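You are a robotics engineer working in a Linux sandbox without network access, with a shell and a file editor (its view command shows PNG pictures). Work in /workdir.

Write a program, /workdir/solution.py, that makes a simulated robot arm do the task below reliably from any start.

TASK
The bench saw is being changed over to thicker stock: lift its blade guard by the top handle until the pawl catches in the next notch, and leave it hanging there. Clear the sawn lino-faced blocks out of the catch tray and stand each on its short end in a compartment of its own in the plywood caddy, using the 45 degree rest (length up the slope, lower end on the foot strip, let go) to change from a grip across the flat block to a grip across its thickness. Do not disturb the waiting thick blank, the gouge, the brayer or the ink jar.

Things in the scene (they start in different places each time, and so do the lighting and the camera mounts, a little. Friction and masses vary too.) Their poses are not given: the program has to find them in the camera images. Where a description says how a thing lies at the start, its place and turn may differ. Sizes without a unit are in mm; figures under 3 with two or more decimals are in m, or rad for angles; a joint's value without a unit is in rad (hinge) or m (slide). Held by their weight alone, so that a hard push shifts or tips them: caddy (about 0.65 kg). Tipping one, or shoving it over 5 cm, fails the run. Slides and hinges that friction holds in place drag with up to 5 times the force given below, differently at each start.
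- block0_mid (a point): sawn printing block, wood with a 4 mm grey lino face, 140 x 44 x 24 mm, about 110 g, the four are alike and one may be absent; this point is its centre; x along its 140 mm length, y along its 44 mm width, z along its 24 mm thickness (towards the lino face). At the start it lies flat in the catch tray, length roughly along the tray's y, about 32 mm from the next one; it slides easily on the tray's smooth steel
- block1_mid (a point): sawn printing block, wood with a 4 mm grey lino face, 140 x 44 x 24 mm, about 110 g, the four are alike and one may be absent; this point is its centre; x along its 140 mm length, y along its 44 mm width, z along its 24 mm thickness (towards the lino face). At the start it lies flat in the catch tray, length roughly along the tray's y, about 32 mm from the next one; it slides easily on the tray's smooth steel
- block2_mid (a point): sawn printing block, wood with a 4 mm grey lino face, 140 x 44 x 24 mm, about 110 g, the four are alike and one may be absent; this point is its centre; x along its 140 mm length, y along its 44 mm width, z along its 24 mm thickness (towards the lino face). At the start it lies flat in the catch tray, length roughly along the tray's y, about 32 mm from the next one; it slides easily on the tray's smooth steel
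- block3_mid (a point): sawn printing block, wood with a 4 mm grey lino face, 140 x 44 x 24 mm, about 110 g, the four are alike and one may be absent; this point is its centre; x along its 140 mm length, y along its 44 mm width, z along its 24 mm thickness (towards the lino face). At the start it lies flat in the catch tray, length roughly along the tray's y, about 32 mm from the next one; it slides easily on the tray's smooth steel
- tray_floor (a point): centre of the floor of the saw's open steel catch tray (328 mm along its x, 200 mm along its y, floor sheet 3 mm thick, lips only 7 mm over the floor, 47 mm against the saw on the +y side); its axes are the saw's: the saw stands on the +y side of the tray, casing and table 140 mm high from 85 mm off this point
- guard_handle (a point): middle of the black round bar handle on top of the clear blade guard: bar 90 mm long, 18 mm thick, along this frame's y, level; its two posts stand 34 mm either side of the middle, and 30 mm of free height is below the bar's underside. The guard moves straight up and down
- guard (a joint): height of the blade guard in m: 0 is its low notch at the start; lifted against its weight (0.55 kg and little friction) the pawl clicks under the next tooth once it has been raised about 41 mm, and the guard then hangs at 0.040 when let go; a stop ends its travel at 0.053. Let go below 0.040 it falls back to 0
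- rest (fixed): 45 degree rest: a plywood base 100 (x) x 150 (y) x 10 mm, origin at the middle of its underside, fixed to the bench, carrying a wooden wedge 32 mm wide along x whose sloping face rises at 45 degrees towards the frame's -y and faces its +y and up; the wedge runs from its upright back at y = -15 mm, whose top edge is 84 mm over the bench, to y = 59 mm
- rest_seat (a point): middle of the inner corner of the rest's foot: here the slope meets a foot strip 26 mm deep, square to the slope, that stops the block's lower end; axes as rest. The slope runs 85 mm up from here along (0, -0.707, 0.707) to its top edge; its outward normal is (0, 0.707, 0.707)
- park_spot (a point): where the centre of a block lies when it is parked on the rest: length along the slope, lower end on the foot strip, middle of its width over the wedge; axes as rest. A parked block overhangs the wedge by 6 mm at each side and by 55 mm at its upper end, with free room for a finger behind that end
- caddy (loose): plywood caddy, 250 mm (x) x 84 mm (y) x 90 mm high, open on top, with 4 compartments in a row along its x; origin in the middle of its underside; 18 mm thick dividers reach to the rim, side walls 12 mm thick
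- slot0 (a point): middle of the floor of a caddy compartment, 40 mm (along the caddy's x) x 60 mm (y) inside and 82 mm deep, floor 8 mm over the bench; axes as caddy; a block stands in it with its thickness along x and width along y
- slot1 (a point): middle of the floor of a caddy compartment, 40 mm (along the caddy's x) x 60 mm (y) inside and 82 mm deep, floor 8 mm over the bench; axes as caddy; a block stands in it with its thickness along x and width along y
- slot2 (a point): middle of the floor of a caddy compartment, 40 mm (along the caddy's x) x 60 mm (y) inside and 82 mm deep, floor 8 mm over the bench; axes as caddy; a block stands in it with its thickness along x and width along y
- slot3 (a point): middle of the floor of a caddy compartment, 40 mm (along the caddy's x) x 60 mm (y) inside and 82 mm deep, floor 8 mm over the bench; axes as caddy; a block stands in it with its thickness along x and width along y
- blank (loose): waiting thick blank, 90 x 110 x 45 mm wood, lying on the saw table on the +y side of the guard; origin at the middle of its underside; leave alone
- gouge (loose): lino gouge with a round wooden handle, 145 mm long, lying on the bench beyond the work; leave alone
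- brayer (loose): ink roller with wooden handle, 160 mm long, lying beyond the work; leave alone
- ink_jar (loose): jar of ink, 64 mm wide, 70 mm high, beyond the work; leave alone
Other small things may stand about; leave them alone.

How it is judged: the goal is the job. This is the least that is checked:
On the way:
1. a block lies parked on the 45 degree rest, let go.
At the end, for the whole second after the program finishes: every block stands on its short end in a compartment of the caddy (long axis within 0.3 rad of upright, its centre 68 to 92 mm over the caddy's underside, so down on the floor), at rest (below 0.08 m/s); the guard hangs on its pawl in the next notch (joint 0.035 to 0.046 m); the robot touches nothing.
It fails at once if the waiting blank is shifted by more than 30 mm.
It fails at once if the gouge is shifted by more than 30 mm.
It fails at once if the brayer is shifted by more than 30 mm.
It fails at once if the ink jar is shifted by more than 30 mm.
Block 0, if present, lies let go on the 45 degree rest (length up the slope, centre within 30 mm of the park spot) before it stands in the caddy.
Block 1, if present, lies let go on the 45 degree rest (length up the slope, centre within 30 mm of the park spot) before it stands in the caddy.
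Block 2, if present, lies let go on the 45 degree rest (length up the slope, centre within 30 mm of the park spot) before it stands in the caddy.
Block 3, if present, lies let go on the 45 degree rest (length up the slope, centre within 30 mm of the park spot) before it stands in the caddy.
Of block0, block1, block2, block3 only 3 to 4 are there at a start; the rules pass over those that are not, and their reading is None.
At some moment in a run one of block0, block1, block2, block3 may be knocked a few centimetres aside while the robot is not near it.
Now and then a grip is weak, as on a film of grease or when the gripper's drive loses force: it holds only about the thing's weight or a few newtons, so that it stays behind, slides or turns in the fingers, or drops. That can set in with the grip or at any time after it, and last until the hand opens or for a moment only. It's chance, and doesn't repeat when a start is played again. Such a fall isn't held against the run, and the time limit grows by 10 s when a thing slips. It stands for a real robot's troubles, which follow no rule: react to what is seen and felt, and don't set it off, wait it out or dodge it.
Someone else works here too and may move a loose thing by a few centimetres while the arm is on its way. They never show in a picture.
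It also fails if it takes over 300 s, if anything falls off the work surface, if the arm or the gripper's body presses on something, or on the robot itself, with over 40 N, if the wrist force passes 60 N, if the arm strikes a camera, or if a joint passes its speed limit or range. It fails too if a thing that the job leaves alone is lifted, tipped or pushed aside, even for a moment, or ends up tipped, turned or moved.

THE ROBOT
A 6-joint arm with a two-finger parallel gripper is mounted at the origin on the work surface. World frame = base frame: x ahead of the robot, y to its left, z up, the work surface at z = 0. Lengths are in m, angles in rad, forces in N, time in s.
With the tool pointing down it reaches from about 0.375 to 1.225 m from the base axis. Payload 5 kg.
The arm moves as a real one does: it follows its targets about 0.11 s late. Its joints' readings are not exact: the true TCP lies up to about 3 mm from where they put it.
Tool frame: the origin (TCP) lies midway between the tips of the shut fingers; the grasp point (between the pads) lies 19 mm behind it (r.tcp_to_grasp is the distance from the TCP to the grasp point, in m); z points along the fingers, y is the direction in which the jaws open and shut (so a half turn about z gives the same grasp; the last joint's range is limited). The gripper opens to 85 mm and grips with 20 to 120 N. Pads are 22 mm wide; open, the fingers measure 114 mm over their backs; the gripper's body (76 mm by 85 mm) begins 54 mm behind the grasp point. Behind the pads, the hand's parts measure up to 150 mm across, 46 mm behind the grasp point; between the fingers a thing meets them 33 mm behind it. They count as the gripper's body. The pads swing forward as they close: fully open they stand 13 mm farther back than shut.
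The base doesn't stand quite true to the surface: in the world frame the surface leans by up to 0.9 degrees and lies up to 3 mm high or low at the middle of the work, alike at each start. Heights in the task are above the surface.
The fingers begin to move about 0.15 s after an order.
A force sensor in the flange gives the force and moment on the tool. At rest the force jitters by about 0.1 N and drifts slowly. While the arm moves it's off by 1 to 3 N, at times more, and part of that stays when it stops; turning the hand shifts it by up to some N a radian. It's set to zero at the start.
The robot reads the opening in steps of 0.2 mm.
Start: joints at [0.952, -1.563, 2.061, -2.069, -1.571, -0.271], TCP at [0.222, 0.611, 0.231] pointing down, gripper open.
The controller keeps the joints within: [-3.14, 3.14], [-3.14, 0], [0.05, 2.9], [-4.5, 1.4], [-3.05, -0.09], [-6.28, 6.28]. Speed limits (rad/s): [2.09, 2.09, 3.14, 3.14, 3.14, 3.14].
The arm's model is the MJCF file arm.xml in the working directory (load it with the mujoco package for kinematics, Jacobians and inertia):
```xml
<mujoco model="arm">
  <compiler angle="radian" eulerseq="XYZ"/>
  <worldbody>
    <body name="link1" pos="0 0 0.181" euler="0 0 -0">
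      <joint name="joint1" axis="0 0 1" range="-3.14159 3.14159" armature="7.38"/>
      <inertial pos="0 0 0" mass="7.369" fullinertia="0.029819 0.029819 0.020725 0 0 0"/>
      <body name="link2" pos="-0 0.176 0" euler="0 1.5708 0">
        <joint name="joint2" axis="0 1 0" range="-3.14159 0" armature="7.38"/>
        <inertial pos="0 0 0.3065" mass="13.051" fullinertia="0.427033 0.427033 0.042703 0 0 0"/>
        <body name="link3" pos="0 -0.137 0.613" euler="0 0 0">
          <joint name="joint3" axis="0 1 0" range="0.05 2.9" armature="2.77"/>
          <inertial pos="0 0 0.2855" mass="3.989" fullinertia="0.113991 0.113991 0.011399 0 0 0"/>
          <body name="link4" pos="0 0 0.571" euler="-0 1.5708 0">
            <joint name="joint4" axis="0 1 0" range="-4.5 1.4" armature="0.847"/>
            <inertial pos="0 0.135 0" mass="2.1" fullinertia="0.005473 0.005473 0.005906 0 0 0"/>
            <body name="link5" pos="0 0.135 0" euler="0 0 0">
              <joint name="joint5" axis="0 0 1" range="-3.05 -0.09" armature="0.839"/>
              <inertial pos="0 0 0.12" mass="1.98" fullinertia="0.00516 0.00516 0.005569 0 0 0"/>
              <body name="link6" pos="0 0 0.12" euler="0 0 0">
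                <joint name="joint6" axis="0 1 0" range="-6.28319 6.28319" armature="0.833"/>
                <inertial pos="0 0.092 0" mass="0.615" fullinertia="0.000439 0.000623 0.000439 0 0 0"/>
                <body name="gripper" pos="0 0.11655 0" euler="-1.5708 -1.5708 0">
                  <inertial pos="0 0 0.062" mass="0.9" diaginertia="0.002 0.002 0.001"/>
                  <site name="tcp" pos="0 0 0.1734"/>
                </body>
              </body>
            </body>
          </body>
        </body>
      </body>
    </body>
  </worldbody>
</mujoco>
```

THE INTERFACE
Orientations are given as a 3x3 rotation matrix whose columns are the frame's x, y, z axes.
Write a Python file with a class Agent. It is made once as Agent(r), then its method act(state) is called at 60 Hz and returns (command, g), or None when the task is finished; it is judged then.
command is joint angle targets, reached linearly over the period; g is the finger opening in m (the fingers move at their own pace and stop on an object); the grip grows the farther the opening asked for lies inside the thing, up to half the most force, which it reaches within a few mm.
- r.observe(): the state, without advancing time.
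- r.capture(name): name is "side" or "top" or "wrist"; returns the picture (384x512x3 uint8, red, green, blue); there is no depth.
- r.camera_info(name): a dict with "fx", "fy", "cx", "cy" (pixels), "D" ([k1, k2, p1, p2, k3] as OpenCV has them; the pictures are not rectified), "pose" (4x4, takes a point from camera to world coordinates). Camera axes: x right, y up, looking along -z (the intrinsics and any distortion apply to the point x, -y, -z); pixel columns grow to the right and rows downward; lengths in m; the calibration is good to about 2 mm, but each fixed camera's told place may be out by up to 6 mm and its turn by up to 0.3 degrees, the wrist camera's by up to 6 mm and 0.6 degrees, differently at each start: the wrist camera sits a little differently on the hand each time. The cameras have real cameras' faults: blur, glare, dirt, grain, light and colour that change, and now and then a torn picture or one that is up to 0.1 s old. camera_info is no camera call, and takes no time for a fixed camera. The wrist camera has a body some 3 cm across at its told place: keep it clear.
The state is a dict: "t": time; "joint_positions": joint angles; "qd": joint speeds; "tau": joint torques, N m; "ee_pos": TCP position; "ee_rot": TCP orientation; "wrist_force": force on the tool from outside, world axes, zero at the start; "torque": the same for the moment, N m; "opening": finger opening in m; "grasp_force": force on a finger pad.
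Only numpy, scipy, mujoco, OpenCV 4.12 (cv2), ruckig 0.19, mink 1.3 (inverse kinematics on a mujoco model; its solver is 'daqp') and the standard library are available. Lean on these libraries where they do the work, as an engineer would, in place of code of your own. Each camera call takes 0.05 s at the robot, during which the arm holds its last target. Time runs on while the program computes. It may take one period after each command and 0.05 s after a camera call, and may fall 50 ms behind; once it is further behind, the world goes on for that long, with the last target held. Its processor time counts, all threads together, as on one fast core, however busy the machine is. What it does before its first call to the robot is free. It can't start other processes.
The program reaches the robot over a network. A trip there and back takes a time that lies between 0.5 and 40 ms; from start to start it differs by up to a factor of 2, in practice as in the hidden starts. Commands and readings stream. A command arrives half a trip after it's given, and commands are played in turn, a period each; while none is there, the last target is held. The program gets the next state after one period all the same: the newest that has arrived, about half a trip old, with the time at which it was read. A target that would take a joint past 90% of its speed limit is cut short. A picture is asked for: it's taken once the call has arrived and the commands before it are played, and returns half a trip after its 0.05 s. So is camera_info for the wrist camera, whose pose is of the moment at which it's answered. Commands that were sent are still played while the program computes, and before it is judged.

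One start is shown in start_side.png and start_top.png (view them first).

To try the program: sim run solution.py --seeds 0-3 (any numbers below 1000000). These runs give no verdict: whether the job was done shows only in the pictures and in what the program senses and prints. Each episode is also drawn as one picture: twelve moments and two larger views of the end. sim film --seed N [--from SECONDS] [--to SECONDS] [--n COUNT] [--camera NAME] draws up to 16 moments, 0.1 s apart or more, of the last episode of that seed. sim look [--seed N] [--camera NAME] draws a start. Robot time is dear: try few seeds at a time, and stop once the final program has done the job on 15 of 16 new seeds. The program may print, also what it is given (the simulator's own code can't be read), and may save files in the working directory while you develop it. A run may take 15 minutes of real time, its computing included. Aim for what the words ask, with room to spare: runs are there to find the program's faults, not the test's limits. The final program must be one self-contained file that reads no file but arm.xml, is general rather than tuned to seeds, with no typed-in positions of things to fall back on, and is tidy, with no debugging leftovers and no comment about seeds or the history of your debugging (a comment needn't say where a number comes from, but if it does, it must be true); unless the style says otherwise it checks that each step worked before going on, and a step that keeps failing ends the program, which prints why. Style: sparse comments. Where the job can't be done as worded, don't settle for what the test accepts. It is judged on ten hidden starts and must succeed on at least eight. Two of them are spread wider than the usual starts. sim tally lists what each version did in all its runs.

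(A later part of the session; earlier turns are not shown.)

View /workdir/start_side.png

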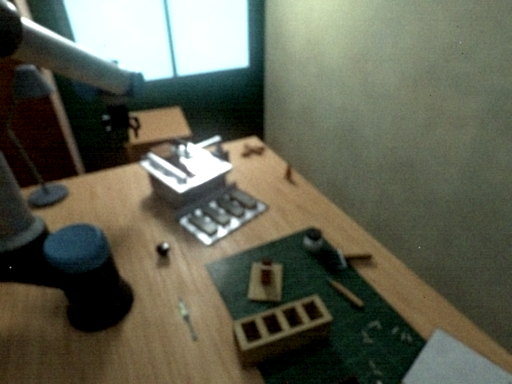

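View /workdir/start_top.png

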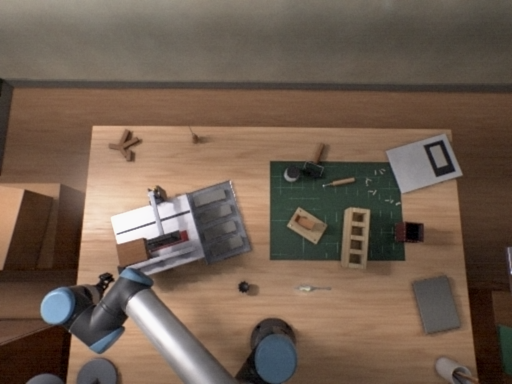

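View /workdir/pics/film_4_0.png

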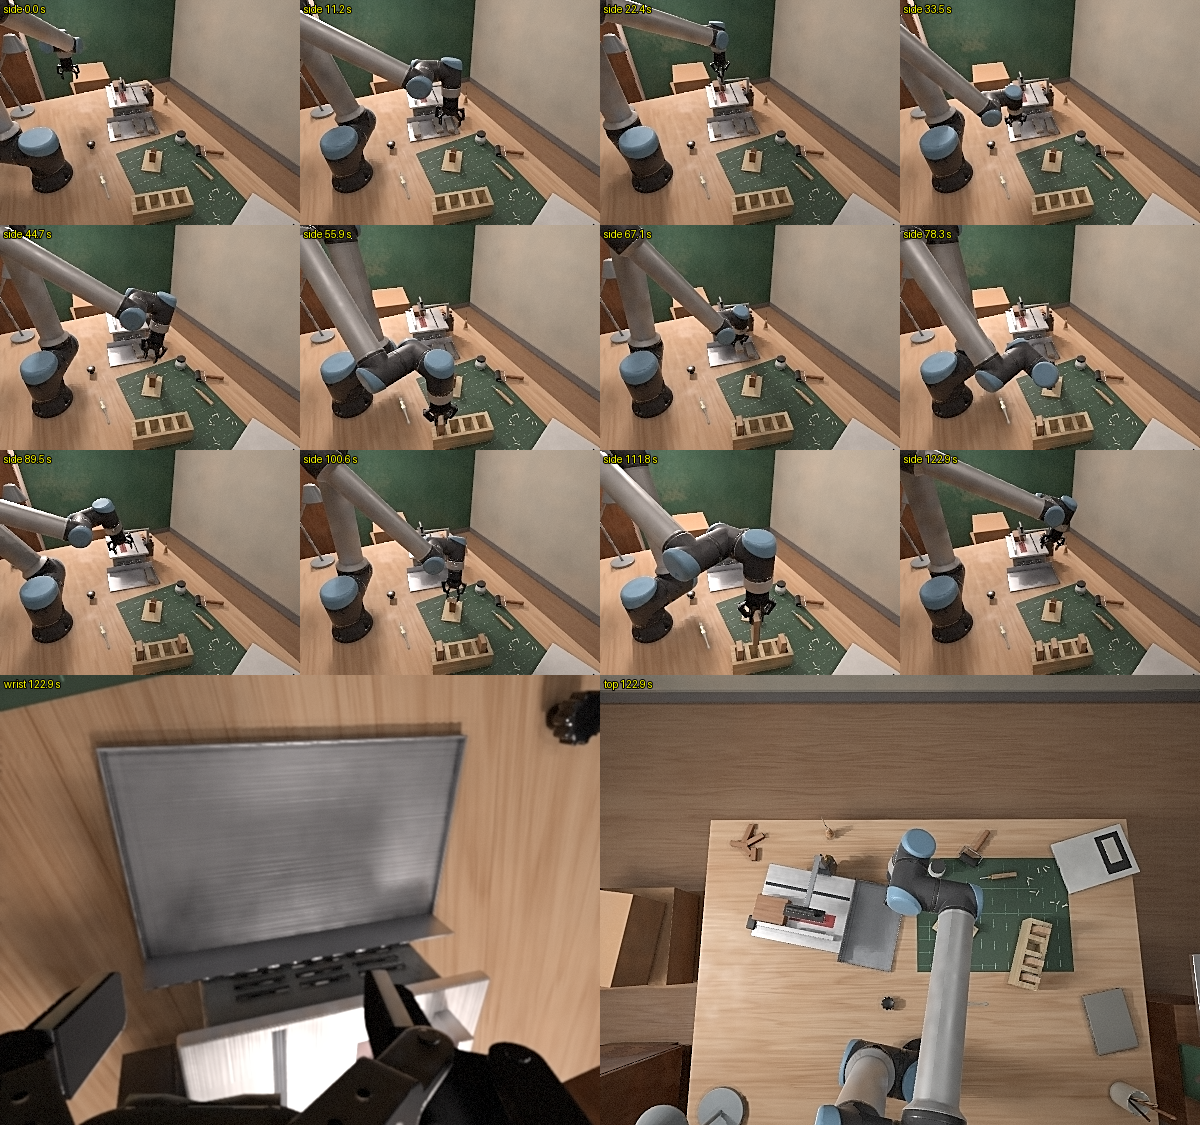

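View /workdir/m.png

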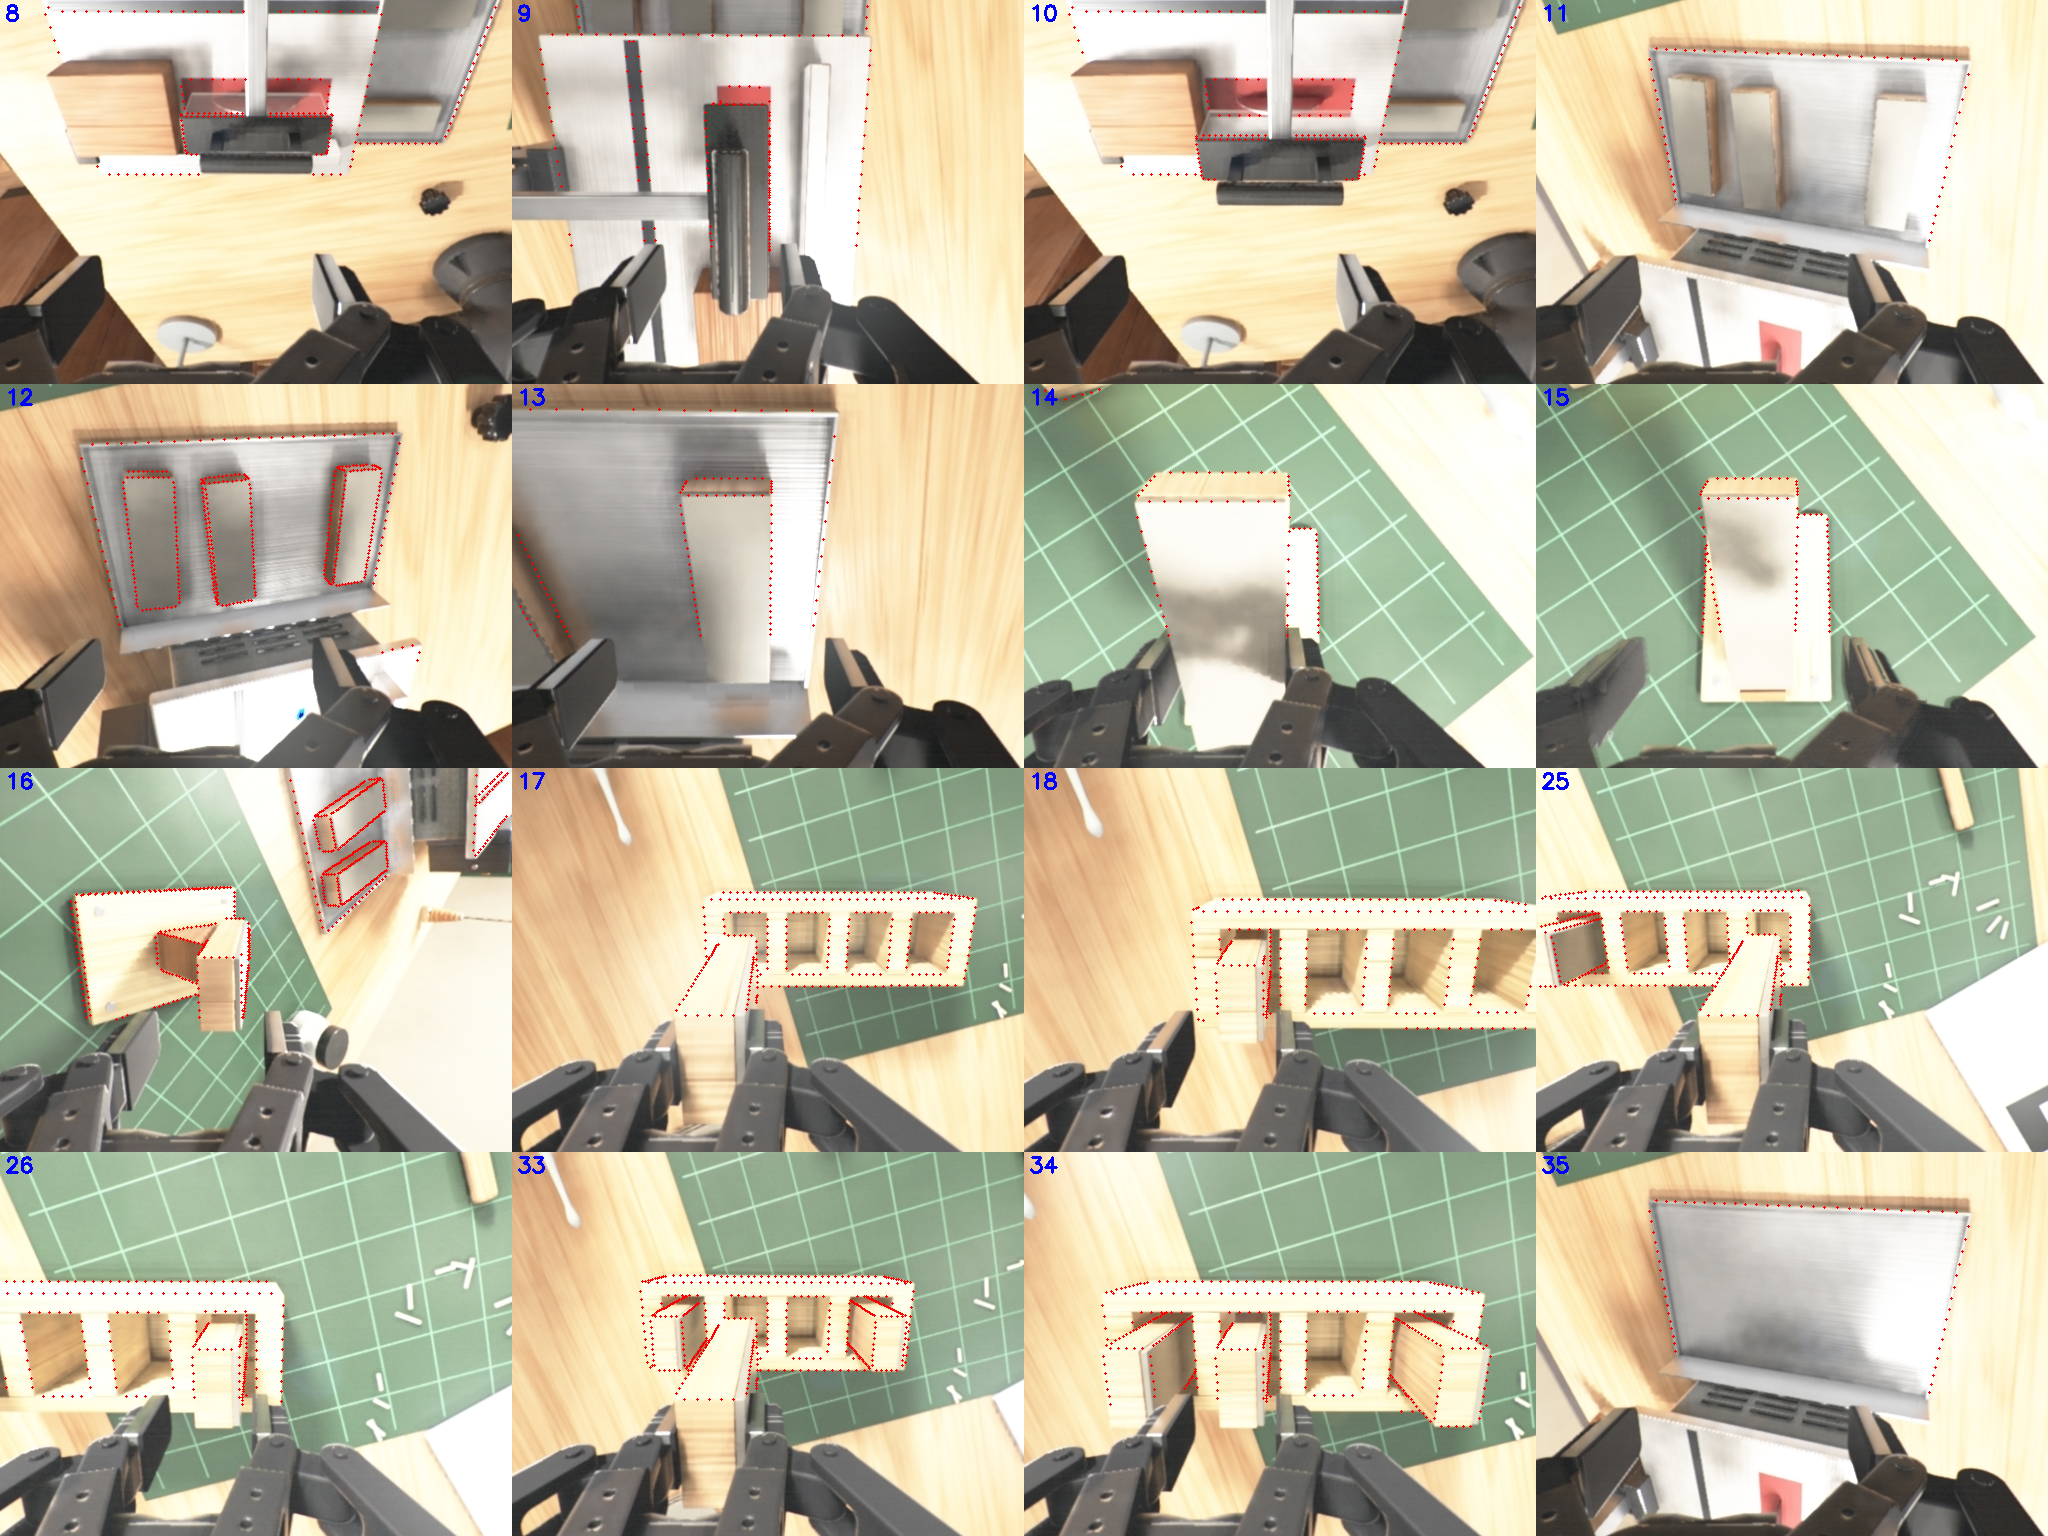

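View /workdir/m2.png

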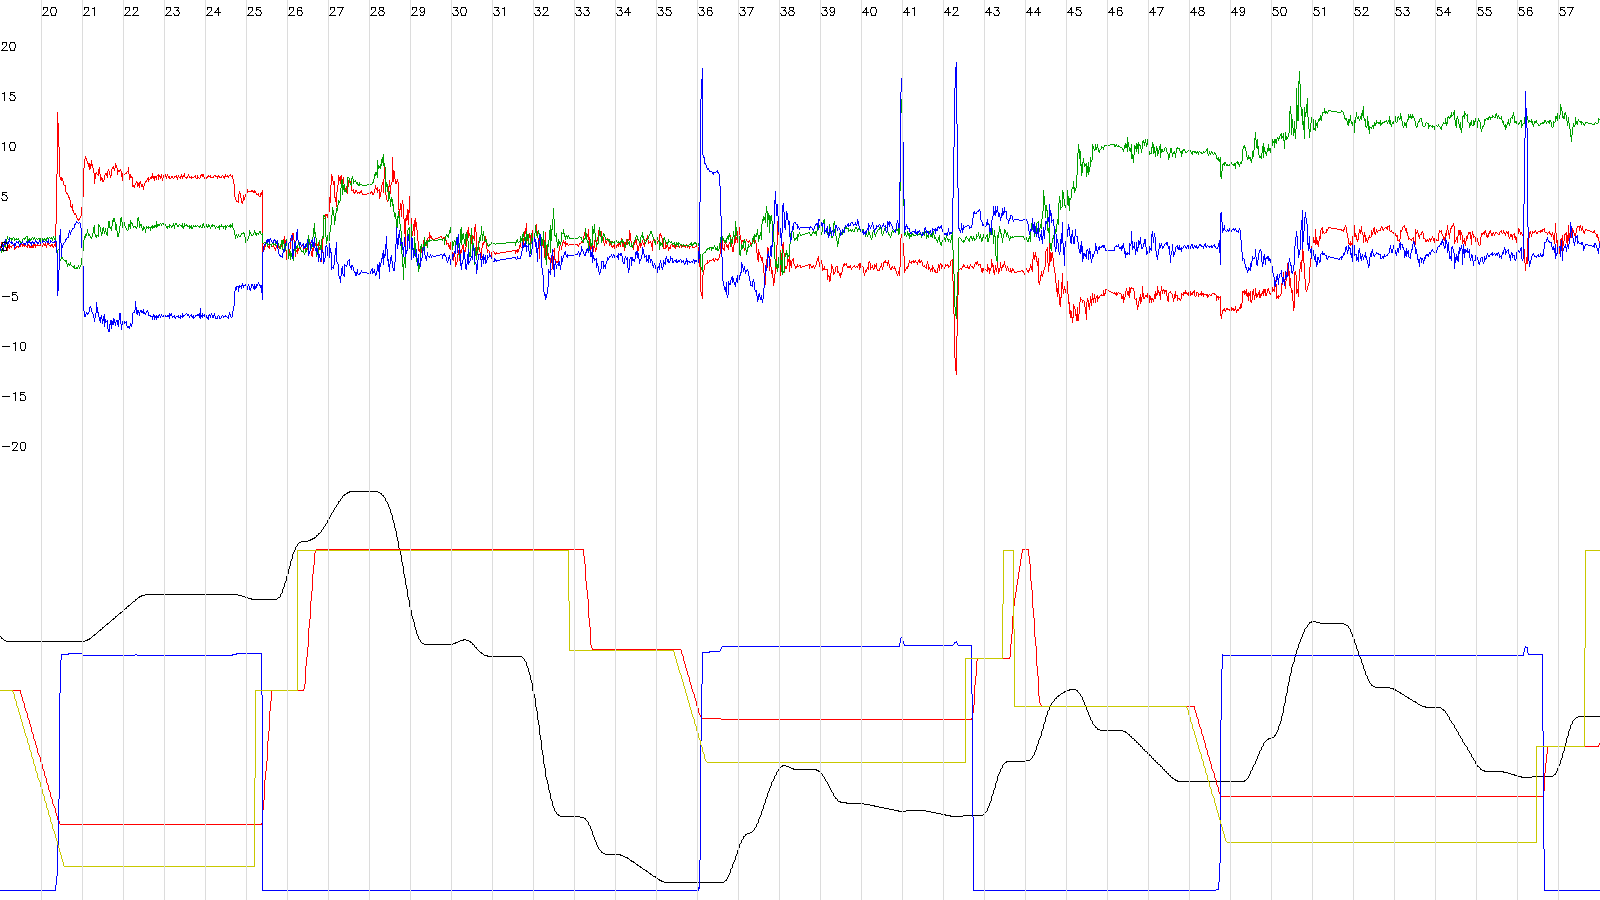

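```bash
cd /workdir; cat > dev/cap.py <<'E'
import numpy as np, time, pickle
class Agent:
    def __init__(s,r):
        s.r=r;s.n=0;s.ims=[]
    def act(s,st):
        s.n+=1
        if s.n==1:
            t=time.time()
            s.ims=[s.r.capture('wrist') for _ in range(30)]
            print('cap',(time.time()-t)/30);s.t=time.time();s.q=st['joint_positions']
            pickle.dump(s.ims,open('data/caps.pkl','wb'))
        if s.n>180:
            print('step per s',(time.time()-s.t)/3);return None
        return s.q,0.085
E
time sim run dev/cap.py --seeds 1
python3 -c "
import pickle,numpy as np
I=np.array(pickle.load(open('data/caps.pkl','rb'))).astype(float);m=np.median(I,0)
for i in I: d=np.abs(i-m).mean((1,2));print(round(d.mean(),2),round(d.max(),2),end=' | ')
"
```

```text
seed 1: ran (6.06 s)
  peaks (forces smoothed over 0.04 s; joint_speed as a share of its limit): {'wrist_N': 0.04, 'joint_speed': 0.0}
  printed:
    cap 0.6620282491048177
    step per s 2.181874434153239
seed 1 drawn, picture: /workdir/pics/film_5_1.png
1 run
1.3 2.06 | 4.53 6.09 | 2.18 2.86 | 2.42 3.11 | 1.0 1.87 | 1.0 1.96 | 1.0 1.94 | 1.0 1.88 | 1.0 1.97 | 1.79 2.26 | 1.0 1.87 | 1.0 1.74 | 5.08 7.03 | 1.3 2.0 | 6.58 8.9 | 1.0 1.84 | 1.11 1.79 | 1.0 1.81 | 1.0 1.79 | 0.99 1.85 | 1.4 2.06 | 1.0 2.0 | 4.13 5.68 | 1.0 1.95 | 1.1 1.82 | 2.87 3.88 | 1.01 1.86 | 0.99 1.85 | 1.22 1.91 | 3.87 5.26 | 

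real	0m33.861s
user	0m0.057s
sys	0m0.023s
```

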